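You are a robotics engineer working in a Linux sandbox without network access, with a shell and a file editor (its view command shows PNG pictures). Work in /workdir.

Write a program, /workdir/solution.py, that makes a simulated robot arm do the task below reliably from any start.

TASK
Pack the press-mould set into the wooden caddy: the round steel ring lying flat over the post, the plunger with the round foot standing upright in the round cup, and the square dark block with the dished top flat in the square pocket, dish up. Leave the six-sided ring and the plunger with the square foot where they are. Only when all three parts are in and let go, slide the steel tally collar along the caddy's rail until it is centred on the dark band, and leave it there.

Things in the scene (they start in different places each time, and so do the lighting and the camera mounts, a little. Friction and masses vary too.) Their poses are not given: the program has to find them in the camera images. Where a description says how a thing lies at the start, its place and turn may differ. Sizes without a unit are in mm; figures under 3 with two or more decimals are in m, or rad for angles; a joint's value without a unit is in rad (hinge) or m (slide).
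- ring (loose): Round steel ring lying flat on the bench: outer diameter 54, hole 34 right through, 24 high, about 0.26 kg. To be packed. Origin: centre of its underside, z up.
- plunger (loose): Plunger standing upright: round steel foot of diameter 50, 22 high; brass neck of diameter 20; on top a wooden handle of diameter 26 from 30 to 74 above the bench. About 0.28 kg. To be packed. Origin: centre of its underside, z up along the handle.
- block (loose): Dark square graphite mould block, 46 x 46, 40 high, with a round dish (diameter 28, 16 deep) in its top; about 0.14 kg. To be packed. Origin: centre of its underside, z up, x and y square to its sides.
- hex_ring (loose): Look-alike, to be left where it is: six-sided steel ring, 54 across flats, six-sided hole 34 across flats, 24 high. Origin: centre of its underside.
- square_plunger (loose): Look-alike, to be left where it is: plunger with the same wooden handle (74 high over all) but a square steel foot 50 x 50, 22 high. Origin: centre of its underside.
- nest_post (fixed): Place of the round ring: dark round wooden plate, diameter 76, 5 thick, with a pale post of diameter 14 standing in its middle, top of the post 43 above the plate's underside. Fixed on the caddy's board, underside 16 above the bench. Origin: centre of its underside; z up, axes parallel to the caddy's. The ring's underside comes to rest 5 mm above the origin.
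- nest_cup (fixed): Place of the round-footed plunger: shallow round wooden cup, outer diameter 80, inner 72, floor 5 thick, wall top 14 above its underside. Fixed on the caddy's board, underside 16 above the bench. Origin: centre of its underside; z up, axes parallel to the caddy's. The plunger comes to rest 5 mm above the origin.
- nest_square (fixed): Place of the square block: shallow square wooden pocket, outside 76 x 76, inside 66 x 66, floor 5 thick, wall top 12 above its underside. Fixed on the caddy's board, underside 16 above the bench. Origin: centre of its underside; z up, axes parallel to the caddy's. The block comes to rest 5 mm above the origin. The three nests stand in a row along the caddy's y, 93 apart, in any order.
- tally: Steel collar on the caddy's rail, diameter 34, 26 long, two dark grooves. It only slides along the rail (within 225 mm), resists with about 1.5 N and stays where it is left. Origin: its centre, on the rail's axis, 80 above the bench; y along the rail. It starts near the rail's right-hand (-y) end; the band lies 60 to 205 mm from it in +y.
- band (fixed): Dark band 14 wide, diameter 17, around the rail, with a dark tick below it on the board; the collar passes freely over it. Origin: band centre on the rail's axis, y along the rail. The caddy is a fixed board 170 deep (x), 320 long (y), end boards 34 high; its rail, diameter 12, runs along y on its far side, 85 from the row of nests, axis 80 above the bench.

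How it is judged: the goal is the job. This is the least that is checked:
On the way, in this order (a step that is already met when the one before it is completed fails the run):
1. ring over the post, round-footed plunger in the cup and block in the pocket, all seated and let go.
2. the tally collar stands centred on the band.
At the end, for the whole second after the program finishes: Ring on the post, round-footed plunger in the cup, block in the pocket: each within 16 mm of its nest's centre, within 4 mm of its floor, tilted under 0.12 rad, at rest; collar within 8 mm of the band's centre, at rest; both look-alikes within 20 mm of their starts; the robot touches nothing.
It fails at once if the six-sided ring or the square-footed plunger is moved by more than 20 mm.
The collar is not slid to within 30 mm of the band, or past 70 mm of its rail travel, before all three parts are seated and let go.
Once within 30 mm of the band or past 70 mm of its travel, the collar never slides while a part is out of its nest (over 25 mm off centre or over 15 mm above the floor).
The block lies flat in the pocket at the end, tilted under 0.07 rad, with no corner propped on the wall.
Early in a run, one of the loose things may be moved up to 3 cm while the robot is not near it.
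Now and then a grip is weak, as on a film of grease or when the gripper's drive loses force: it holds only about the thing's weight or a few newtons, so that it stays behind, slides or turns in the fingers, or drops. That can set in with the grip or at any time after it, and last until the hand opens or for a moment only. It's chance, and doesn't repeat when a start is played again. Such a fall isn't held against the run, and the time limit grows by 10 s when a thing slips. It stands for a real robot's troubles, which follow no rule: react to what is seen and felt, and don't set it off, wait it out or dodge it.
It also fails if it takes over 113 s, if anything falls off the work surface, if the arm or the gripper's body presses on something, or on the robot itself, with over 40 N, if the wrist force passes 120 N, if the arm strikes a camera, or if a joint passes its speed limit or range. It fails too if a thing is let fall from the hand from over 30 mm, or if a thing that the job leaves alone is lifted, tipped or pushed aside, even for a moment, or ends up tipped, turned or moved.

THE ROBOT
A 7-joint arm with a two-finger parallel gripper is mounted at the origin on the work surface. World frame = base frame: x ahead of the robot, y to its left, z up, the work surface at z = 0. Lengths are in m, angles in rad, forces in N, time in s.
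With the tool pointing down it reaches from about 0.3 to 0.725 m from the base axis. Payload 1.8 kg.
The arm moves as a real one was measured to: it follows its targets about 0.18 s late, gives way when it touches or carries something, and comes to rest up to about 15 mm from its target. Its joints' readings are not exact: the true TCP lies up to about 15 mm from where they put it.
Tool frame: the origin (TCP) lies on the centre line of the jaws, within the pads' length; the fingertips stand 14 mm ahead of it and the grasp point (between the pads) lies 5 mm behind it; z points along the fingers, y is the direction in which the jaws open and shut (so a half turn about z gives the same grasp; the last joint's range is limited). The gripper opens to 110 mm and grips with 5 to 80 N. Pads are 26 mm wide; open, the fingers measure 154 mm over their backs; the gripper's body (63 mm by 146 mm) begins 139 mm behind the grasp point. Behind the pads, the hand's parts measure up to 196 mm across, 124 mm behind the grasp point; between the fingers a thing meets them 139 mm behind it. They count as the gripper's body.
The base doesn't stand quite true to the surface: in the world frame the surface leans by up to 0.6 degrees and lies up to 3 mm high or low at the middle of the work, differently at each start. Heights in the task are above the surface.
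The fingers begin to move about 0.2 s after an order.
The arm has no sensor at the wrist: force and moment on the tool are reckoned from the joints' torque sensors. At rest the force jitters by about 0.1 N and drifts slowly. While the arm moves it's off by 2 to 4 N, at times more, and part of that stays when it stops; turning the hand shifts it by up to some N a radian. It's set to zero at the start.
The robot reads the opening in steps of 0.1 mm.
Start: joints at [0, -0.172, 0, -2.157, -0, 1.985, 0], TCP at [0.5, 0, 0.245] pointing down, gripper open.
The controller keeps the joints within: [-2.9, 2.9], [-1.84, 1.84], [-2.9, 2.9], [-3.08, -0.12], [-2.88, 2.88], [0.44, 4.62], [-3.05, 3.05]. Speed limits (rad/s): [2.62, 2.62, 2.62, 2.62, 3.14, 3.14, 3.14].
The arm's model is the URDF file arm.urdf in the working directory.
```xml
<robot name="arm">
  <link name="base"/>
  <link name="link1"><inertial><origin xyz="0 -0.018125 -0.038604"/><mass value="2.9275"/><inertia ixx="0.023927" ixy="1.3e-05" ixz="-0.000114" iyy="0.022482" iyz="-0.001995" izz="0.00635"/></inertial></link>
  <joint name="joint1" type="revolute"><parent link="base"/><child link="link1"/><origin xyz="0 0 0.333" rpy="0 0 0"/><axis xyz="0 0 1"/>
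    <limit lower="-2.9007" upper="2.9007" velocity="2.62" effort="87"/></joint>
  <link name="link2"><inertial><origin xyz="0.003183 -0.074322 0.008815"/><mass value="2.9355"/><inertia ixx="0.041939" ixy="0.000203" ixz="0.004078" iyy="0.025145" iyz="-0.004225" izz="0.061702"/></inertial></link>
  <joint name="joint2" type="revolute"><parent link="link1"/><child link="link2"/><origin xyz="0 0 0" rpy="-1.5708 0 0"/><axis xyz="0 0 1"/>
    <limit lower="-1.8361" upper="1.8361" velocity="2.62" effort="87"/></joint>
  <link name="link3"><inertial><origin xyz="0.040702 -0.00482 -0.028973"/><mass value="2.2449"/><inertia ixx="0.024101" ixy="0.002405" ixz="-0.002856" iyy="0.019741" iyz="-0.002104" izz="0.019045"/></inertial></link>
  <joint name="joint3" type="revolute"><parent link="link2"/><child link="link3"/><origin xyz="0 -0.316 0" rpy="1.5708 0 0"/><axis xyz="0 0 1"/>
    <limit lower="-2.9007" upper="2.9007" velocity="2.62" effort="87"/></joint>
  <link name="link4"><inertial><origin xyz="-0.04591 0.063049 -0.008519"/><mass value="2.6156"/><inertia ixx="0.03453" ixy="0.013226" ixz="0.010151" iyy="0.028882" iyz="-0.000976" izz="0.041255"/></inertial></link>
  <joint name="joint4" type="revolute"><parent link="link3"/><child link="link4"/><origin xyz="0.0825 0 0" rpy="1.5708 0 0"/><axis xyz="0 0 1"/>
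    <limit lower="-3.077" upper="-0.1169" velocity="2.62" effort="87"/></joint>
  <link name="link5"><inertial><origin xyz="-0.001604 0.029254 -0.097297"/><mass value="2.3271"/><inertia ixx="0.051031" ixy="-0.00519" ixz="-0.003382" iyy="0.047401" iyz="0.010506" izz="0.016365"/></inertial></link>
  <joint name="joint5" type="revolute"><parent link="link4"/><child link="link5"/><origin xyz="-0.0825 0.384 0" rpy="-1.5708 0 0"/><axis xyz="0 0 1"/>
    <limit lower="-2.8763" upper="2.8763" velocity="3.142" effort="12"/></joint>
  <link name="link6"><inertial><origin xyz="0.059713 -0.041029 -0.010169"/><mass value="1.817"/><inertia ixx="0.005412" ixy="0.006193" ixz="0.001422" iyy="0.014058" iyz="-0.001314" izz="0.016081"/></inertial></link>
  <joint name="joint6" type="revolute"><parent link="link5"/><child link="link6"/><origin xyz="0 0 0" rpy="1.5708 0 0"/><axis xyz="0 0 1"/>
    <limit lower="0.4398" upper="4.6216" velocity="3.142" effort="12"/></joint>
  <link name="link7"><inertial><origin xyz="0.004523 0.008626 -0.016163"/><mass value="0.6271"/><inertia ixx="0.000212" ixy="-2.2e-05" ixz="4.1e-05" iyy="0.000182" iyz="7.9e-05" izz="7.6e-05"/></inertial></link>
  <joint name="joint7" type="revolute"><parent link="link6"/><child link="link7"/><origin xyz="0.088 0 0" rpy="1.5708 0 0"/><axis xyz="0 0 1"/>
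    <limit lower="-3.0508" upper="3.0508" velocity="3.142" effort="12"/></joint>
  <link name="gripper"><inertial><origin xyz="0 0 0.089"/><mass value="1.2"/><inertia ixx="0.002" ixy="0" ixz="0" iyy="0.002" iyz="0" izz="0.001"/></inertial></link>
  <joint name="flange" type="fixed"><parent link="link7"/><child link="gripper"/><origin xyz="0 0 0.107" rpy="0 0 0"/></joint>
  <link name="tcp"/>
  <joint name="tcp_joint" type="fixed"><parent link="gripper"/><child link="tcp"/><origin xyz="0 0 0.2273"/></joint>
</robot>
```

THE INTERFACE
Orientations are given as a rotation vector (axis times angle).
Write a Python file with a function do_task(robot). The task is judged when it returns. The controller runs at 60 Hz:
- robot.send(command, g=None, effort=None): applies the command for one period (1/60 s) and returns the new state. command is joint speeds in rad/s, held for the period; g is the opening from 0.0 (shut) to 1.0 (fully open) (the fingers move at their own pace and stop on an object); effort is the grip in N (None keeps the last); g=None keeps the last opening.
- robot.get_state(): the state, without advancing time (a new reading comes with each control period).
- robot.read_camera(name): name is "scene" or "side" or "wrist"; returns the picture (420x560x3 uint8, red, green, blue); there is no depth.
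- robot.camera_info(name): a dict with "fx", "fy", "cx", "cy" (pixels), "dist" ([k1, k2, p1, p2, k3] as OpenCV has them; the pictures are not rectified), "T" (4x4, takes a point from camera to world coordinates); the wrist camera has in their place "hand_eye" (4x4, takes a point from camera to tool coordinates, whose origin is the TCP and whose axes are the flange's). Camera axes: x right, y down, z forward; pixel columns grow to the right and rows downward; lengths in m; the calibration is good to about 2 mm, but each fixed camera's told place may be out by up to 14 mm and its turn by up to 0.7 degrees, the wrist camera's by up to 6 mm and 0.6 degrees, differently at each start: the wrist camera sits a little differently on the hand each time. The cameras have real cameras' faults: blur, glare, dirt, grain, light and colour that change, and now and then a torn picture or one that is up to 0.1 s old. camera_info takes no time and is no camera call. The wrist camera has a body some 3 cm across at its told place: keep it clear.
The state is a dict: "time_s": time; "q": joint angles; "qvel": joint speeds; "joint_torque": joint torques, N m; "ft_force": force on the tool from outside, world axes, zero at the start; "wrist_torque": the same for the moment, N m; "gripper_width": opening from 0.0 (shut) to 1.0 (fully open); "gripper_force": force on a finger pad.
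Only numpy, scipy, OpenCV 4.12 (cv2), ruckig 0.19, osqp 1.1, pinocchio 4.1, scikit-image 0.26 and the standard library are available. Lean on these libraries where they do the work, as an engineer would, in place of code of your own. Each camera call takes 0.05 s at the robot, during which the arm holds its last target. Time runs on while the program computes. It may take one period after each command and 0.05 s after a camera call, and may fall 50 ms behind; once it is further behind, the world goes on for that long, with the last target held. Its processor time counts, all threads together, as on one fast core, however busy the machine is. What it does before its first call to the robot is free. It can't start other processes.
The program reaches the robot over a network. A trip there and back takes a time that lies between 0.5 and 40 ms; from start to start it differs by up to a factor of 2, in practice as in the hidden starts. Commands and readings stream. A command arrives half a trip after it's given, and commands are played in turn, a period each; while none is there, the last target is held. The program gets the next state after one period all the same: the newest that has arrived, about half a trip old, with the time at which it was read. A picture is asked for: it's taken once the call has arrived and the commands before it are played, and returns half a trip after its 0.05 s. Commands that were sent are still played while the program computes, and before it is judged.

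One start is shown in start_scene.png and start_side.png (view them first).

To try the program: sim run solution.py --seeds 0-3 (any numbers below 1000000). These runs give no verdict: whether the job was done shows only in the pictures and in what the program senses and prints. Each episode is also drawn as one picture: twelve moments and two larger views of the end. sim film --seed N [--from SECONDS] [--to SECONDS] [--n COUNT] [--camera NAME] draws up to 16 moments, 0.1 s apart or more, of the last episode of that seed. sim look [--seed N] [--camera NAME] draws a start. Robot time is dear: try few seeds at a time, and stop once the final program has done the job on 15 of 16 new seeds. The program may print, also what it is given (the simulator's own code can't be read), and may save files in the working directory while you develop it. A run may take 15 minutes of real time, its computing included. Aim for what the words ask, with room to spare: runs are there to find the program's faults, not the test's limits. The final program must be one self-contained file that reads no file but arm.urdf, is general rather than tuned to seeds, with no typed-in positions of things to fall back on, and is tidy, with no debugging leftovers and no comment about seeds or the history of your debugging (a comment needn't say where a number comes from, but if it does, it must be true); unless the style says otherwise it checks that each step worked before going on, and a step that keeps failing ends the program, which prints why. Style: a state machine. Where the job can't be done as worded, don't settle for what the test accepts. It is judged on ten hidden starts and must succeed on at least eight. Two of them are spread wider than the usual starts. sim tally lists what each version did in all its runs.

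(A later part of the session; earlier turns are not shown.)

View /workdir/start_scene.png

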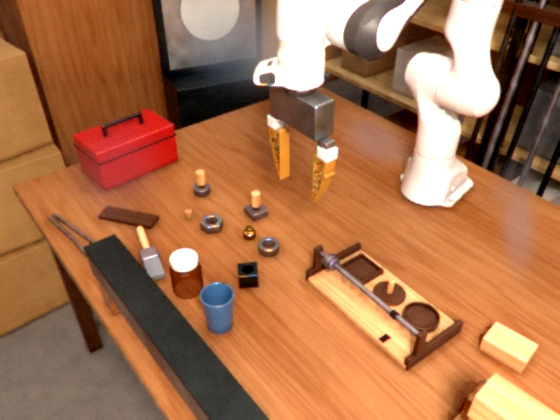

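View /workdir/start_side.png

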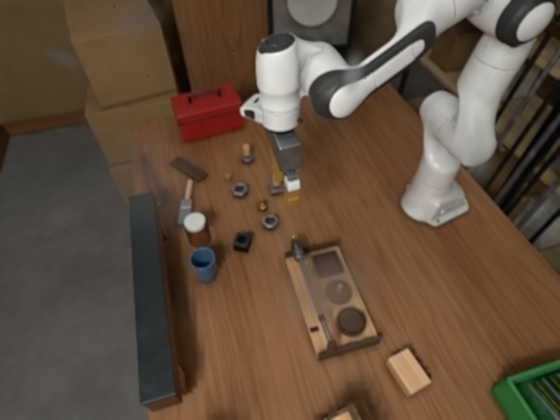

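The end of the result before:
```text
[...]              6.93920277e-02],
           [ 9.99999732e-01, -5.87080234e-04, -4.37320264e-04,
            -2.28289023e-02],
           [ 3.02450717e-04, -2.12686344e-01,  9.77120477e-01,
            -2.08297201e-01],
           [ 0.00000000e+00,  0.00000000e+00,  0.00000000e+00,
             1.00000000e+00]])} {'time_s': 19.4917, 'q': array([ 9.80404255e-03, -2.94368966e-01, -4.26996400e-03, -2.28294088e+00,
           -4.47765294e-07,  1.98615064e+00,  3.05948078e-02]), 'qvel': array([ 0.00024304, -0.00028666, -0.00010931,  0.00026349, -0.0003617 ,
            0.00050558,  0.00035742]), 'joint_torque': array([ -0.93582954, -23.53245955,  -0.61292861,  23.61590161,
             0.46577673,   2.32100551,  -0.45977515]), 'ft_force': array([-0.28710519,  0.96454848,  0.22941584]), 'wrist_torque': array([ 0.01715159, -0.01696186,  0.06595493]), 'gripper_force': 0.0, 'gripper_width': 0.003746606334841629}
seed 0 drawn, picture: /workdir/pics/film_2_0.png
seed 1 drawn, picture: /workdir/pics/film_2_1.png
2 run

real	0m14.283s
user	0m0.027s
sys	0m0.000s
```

```bash
cd /workdir; python3 -c "
import pickle,cv2,numpy as np,sys
sys.path.insert(0,'dev')
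from collect import *
np.set_printoptions(precision=4,suppress=True,linewidth=150)
for k in range(2):
  info,log,shots=pickle.load(open(f'dev/data/c{k}.pkl','rb'))
  print(info['scene'],info['side'])
  ims=[s[1][:,:,::-1] for s in shots[2:]]; ims.append(ims[0]*0)
  cv2.imwrite(f'dev/m{k}.png',np.vstack([np.hstack(ims[i*3:i*3+3]) for i in range(4)]))
  for n,im,s,qc in shots: print(s['time_s'],s['q']-qc,(fk(s['q'])-fk(qc))[:3,3],s['ft_force'],s['gripper_width'])
"; python3 -c "import matplotlib"
```

View /workdir/dev/m0.png

View /workdir/dev/m1.png

View /workdir/pics/film_2_0.png

```text
{'fx': 517.8833333333333, 'fy': 517.8833333333333, 'cx': 274.71666666666664, 'cy': 230.14999999999998, 'dist': array([0.0107, 0.    , 0.    , 0.    , 0.    ]), 'T': array([[-0.7932,  0.3859, -0.4711,  1.0998],
       [ 0.6087,  0.5248, -0.595 ,  0.7248],
       [ 0.0176, -0.7587, -0.6512,  0.919 ],
       [ 0.    ,  0.    ,  0.    ,  1.    ]])} {'fx': 373.2633333333334, 'fy': 373.2633333333334, 'cx': 279.5, 'cy': 209.5, 'dist': array([-0.05,  0.06,  0.  ,  0.  ,  0.  ]), 'T': array([[-0.9751,  0.1582, -0.1556,  0.6847],
       [ 0.2208,  0.762 , -0.6087,  0.6291],
       [ 0.0223, -0.6279, -0.778 ,  0.9577],
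       [ 0.    ,  0.    ,  0.    ,  1.    ]])}
0.05 [ 0. -0. -0.  0. -0.  0. -0.] [ 0. -0.  0.] [ 0.0398 -0.0619  0.0278] 1.000343891402715
0.1083 [ 0. -0. -0.  0.  0.  0. -0.] [ 0. -0.  0.] [0.0102 0.0134 0.0711] 1.000343891402715
0.1583 [ 0.  0. -0. -0. -0.  0. -0.] [ 0. -0. -0.] [-0.079  -0.0251 -0.0692] 1.000343891402715
1.6167 [ 0.0043 -0.0141 -0.0024 -0.0226  0.      0.0133  0.023 ] [-0.0029  0.0023 -0.002 ] [-0.6496 -0.6081 -0.3916] 1.000343891402715
3.0667 [-0.0036  0.0133  0.0051  0.0124  0.     -0.0109 -0.0146] [ 0.0002  0.001  -0.003 ] [-0.1448  0.1043 -0.7597] 1.000343891402715
4.5167 [-0.0026  0.0261  0.0036  0.0343  0.     -0.0226 -0.0107] [ 0.0046  0.0006 -0.0012] [-0.1048  1.5131 -1.1488] 1.000343891402715
5.975 [-0.0075  0.0043  0.0052  0.0116  0.     -0.0016 -0.0087] [0.0041 0.0004 0.0032] [-0.2679  1.1664 -0.2696] 1.000343891402715
7.425 [-0.0075  0.0198  0.0052  0.019   0.     -0.0146 -0.0087] [ 0.0014 -0.0007 -0.0031] [-1.157   0.8932  0.1274] 1.000343891402715
9.7417 [ 0.0033 -0.0002  0.0028 -0.0134  0.      0.0203  0.0308] [-0.0005  0.0033 -0.0043] [-5.5538 -2.2146 -1.228 ] 1.000343891402715
13.6833 [-0.0001 -0.0002  0.0004 -0.0134  0.      0.0166 -0.0152] [-0.0005 -0.     -0.0046] [ 3.3081 -3.0082 -0.3731] 1.000343891402715
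17.45 [ 0.0098  0.0304 -0.0043  0.028   0.     -0.0001  0.0306] [ 0.0089  0.0027 -0.0006] [ 0.0078  1.9788 -0.4073] 0.7006153846153846
18.5083 [ 0.0098  0.0304 -0.0043  0.028   0.     -0.0001  0.0306] [ 0.0089  0.0027 -0.0006] [-0.0232  1.957  -0.4731] 0.34968325791855204
19.5583 [ 0.0098  0.0304 -0.0043  0.028   0.     -0.0001  0.0306] [ 0.0089  0.0027 -0.0006] [ 0.0787  1.9065 -0.4721] 0.003746606334841629
{'fx': 517.8833333333333, 'fy': 517.8833333333333, 'cx': 274.71666666666664, 'cy': 230.14999999999998, 'dist': array([0.0107, 0.    , 0.    , 0.    , 0.    ]), 'T': array([[-0.7835,  0.3893, -0.4842,  1.1131],
       [ 0.6212,  0.5077, -0.597 ,  0.7113],
       [ 0.0134, -0.7686, -0.6396,  0.8605],
       [ 0.    ,  0.    ,  0.    ,  1.    ]])} {'fx': 373.2633333333334, 'fy': 373.2633333333334, 'cx': 279.5, 'cy': 209.5, 'dist': array([-0.05,  0.06,  0.  ,  0.  ,  0.  ]), 'T': array([[-0.9653,  0.2042, -0.1629,  0.6923],
       [ 0.2612,  0.747 , -0.6113,  0.6484],
       [-0.0032, -0.6327, -0.7744,  0.9645],
       [ 0.    ,  0.    ,  0.    ,  1.    ]])}
0.05 [ 0. -0. -0. -0.  0. -0.  0.] [-0.  0.  0.] [0.0032 0.0266 0.0873] 1.000343891402715
0.1083 [-0. -0. -0.  0. -0. -0. -0.] [ 0. -0.  0.] [ 0.0692 -0.0549 -0.0046] 1.000343891402715
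0.1583 [-0.  0.  0.  0. -0. -0.  0.] [-0. -0. -0.] [-0.0876  0.0789 -0.0114] 1.000343891402715
1.6083 [ 0.0043 -0.0141 -0.0024 -0.0226  0.      0.0133  0.023 ] [-0.0029  0.0023 -0.002 ] [-0.3444 -0.8318  0.8079] 1.000343891402715
3.0583 [-0.0036  0.0133  0.0051  0.0124  0.     -0.0109 -0.0146] [ 0.0002  0.001  -0.003 ] [-0.7107  1.1917 -0.6811] 1.000343891402715
4.5167 [-0.0026  0.0261  0.0036  0.0343  0.     -0.0226 -0.0107] [ 0.0046  0.0006 -0.0012] [-0.0771  1.8678 -0.7219] 1.000343891402715
5.9667 [-0.0075  0.0043  0.0052  0.0116  0.     -0.0016 -0.0087] [0.0041 0.0004 0.0032] [-0.5252  1.4153  0.8936] 1.000343891402715
7.4167 [-0.0075  0.0198  0.0052  0.019   0.     -0.0146 -0.0087] [ 0.0014 -0.0007 -0.0031] [0.6245 0.4438 0.4942] 1.000343891402715
9.7417 [ 0.0032 -0.0002  0.0028 -0.0134  0.      0.0203  0.0308] [-0.0005  0.0033 -0.0043] [ 1.1122  3.7471 -0.3882] 1.000343891402715
13.675 [-0.0001 -0.0003  0.0004 -0.0134  0.      0.0166 -0.0152] [-0.0005 -0.     -0.0046] [-2.7038  1.1806  0.4429] 1.000343891402715
17.4417 [ 0.0098  0.0304 -0.0043  0.0281  0.     -0.0001  0.0306] [ 0.0089  0.0027 -0.0006] [-0.4274  1.1437  0.1564] 0.7006153846153846
18.4917 [ 0.0098  0.0304 -0.0043  0.028   0.     -0.0001  0.0306] [ 0.0089  0.0027 -0.0006] [-0.5199  1.1815  0.245 ] 0.34968325791855204
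19.55 [ 0.0098  0.0304 -0.0043  0.028   0.     -0.0001  0.0306] [ 0.0089  0.0027 -0.0006] [-0.4008  1.0366  0.1752] 0.003746606334841629
Traceback (most recent call last):
  File "<string>", line 1, in <module>
    import matplotlib
ModuleNotFoundError: No module named 'matplotlib'
```

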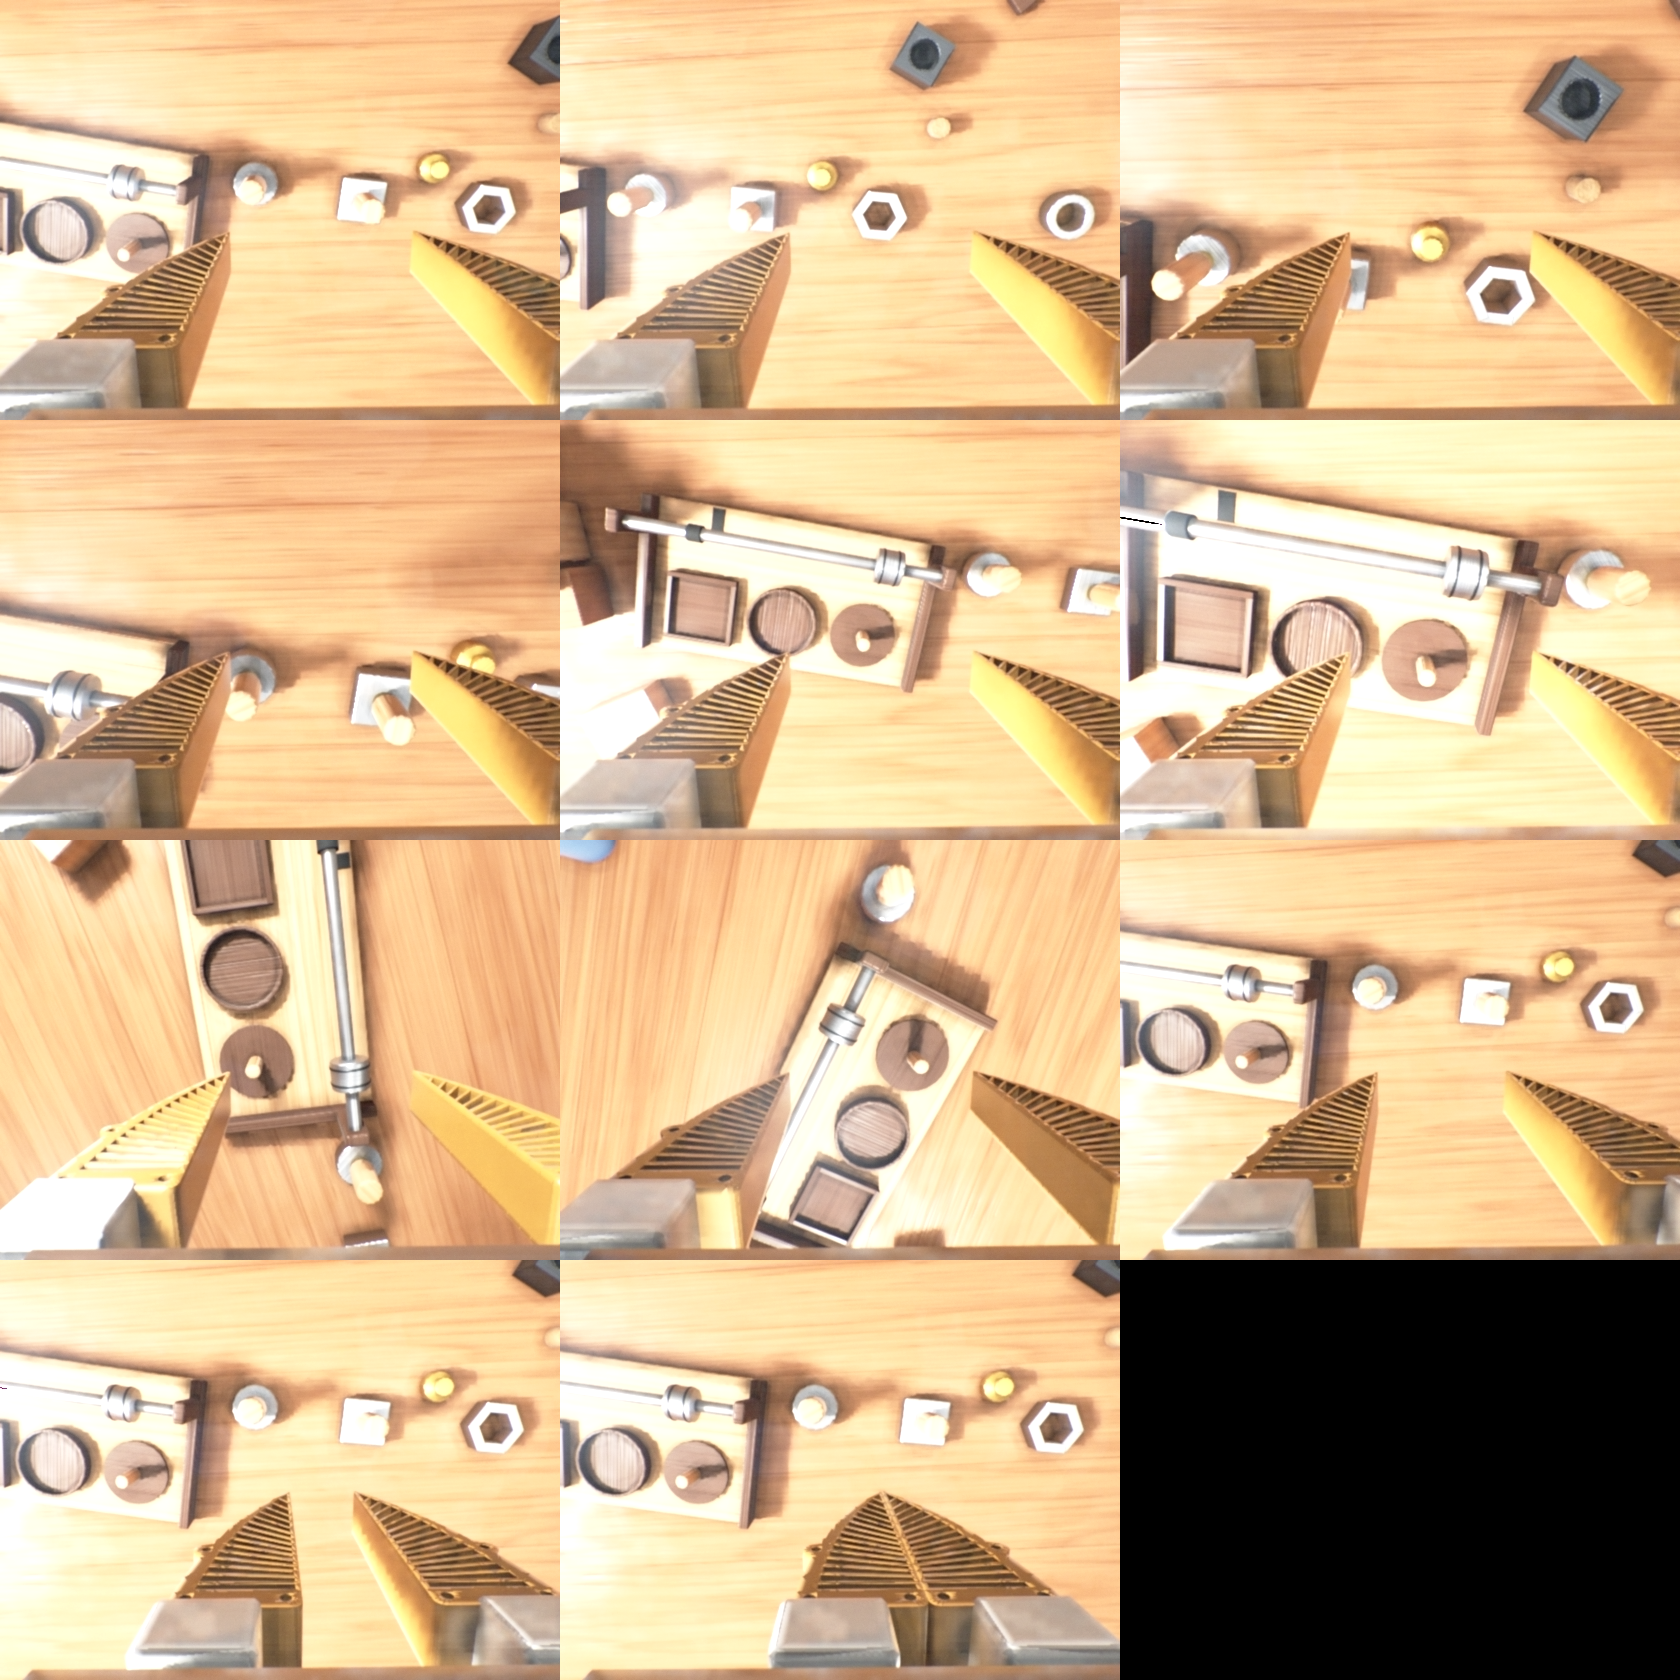

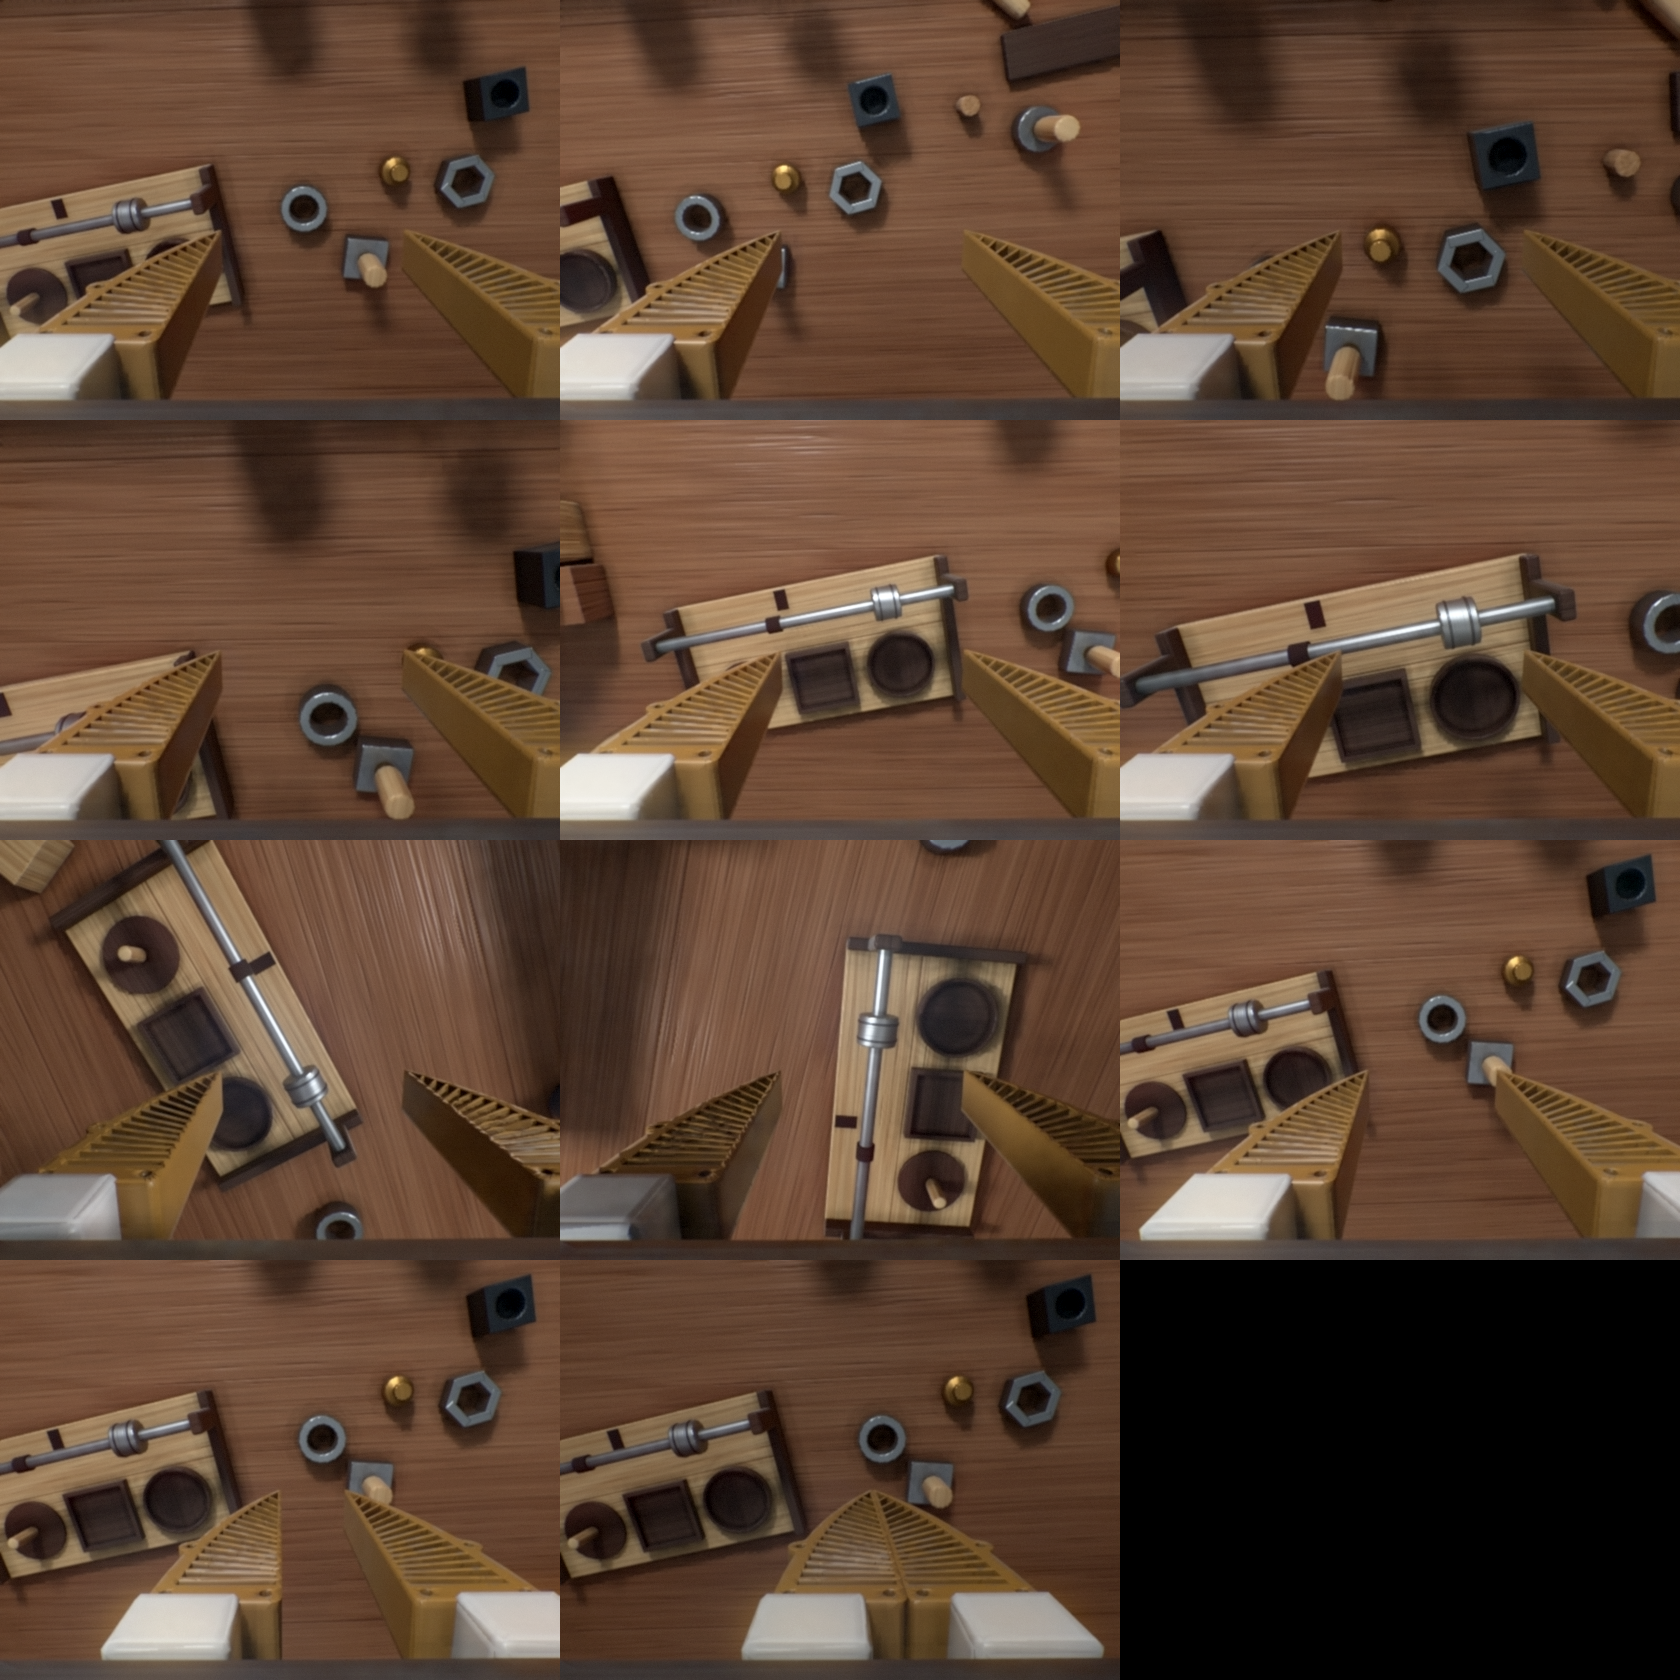

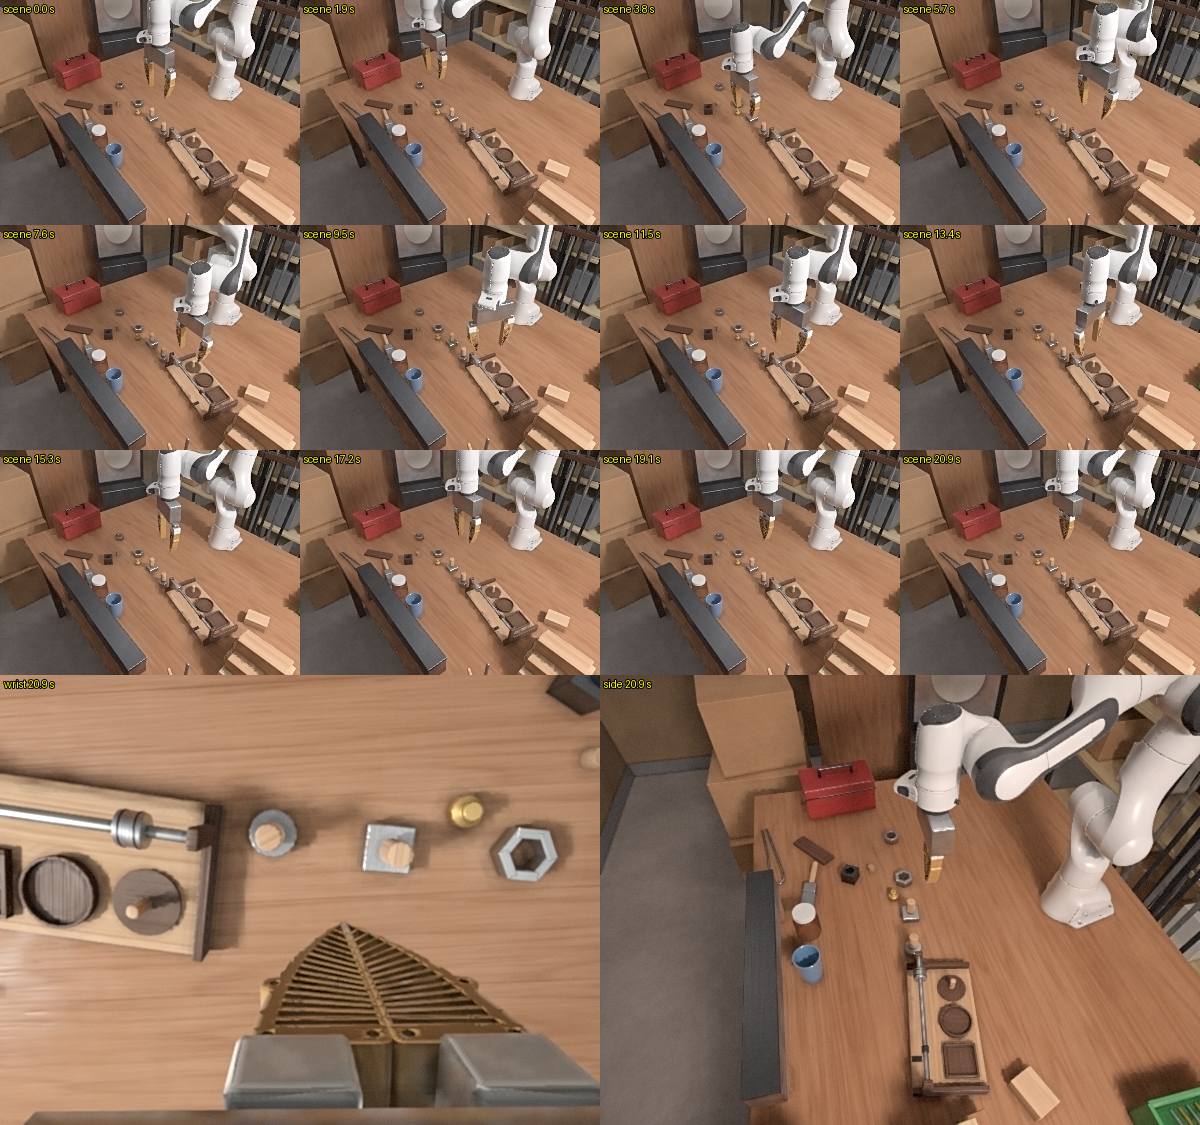

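```bash
cd /workdir; cat > dev/plot.py <<'EOF'
import cv2,numpy as np
COL=[(255,0,0),(0,150,0),(0,0,255),(0,0,0),(200,0,200),(0,160,200)]
def plot(t,panels,fn,W=1600,H=190):
    out=[]
    for name,ys in panels:
        im=np.full((H,W,3),255,np.uint8); ys=[np.asarray(y) for y in ys]
        lo=min(y.min() for y in ys); hi=max(y.max() for y in ys)+1e-9
        X=(t-t[0])/(t[-1]-t[0])*(W-1); f=lambda y:(hi-y)/(hi-lo)*(H-10)+5
        for s in np.arange(np.ceil(t[0]),t[-1]):
            x=int((s-t[0])/(t[-1]-t[0])*(W-1)); cv2.line(im,(x,0),(x,H),(230,230,230)); cv2.putText(im,str(int(s)),(x,H-3),0,.3,(90,90,90))
        if lo<0<hi: cv2.line(im,(0,int(f(0))),(W,int(f(0))),(180,180,180))
        for y,c in zip(ys,COL): cv2.polylines(im,[np.c_[X,f(y)].astype(np.int32)],False,c,1,cv2.LINE_AA)
        cv2.putText(im,f'{name} [{lo:.4f},{hi:.4f}]',(5,14),0,.5,(0,0,0)); im[-1]=0; out.append(im)
    cv2.imwrite(fn,np.vstack(out))
EOF
python3 -c "
import pickle,cv2,numpy as np,sys
sys.path.insert(0,'dev')
from plot import *
info,log,shots=pickle.load(open(f'dev/data/c0.pkl','rb'))
t=np.array([s['time_s'] for _,s in log]);qc=np.array([a for a,_ in log]);q=np.array([s['q'] for _,s in log]);v=np.array([s['qvel'] for _,s in log])
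plot(t,[(f'j{j+1}',[qc[:,j]-q[:,j],v[:,j]*0.18]) for j in (0,1,2,3,5,6)]+[('F',np.array([s['ft_force'] for _,s in log]).T),('g',[[s['gripper_width'] for _,s in log]])],'dev/p.png')
for j in (0,1,2,3,5,6):
  m=np.abs(v[:,j])>0.02
  if m.sum()<5: continue
  a=np.gradient(v[:,j])*60
  A=np.c_[v[m,j],v[m,j]>0,v[m,j]<0,a[m]]; b=(qc-q)[m,j]; c=np.linalg.lstsq(A,b,rcond=None)[0]; print(j+1,c,np.std(A@c-b))
"
```

View /workdir/dev/p.png

```text
1 [ 0.15424361  0.01511971 -0.01273999  0.01514112] 0.006872605998982849
2 [ 0.14016591  0.0109916  -0.03567815  0.02399652] 0.011346438265849914
3 [ 0.01308575 -0.00592088 -0.00366629  0.0116139 ] 0.010070699781094655
4 [ 0.18589917  0.01379319 -0.02946005  0.01587392] 0.012182074371227663
6 [ 0.16690726  0.01885284 -0.00841685  0.01559805] 0.010106045815826088
7 [ 0.19092138  0.01493803 -0.0298888   0.01308233] 0.00881563029647363
```

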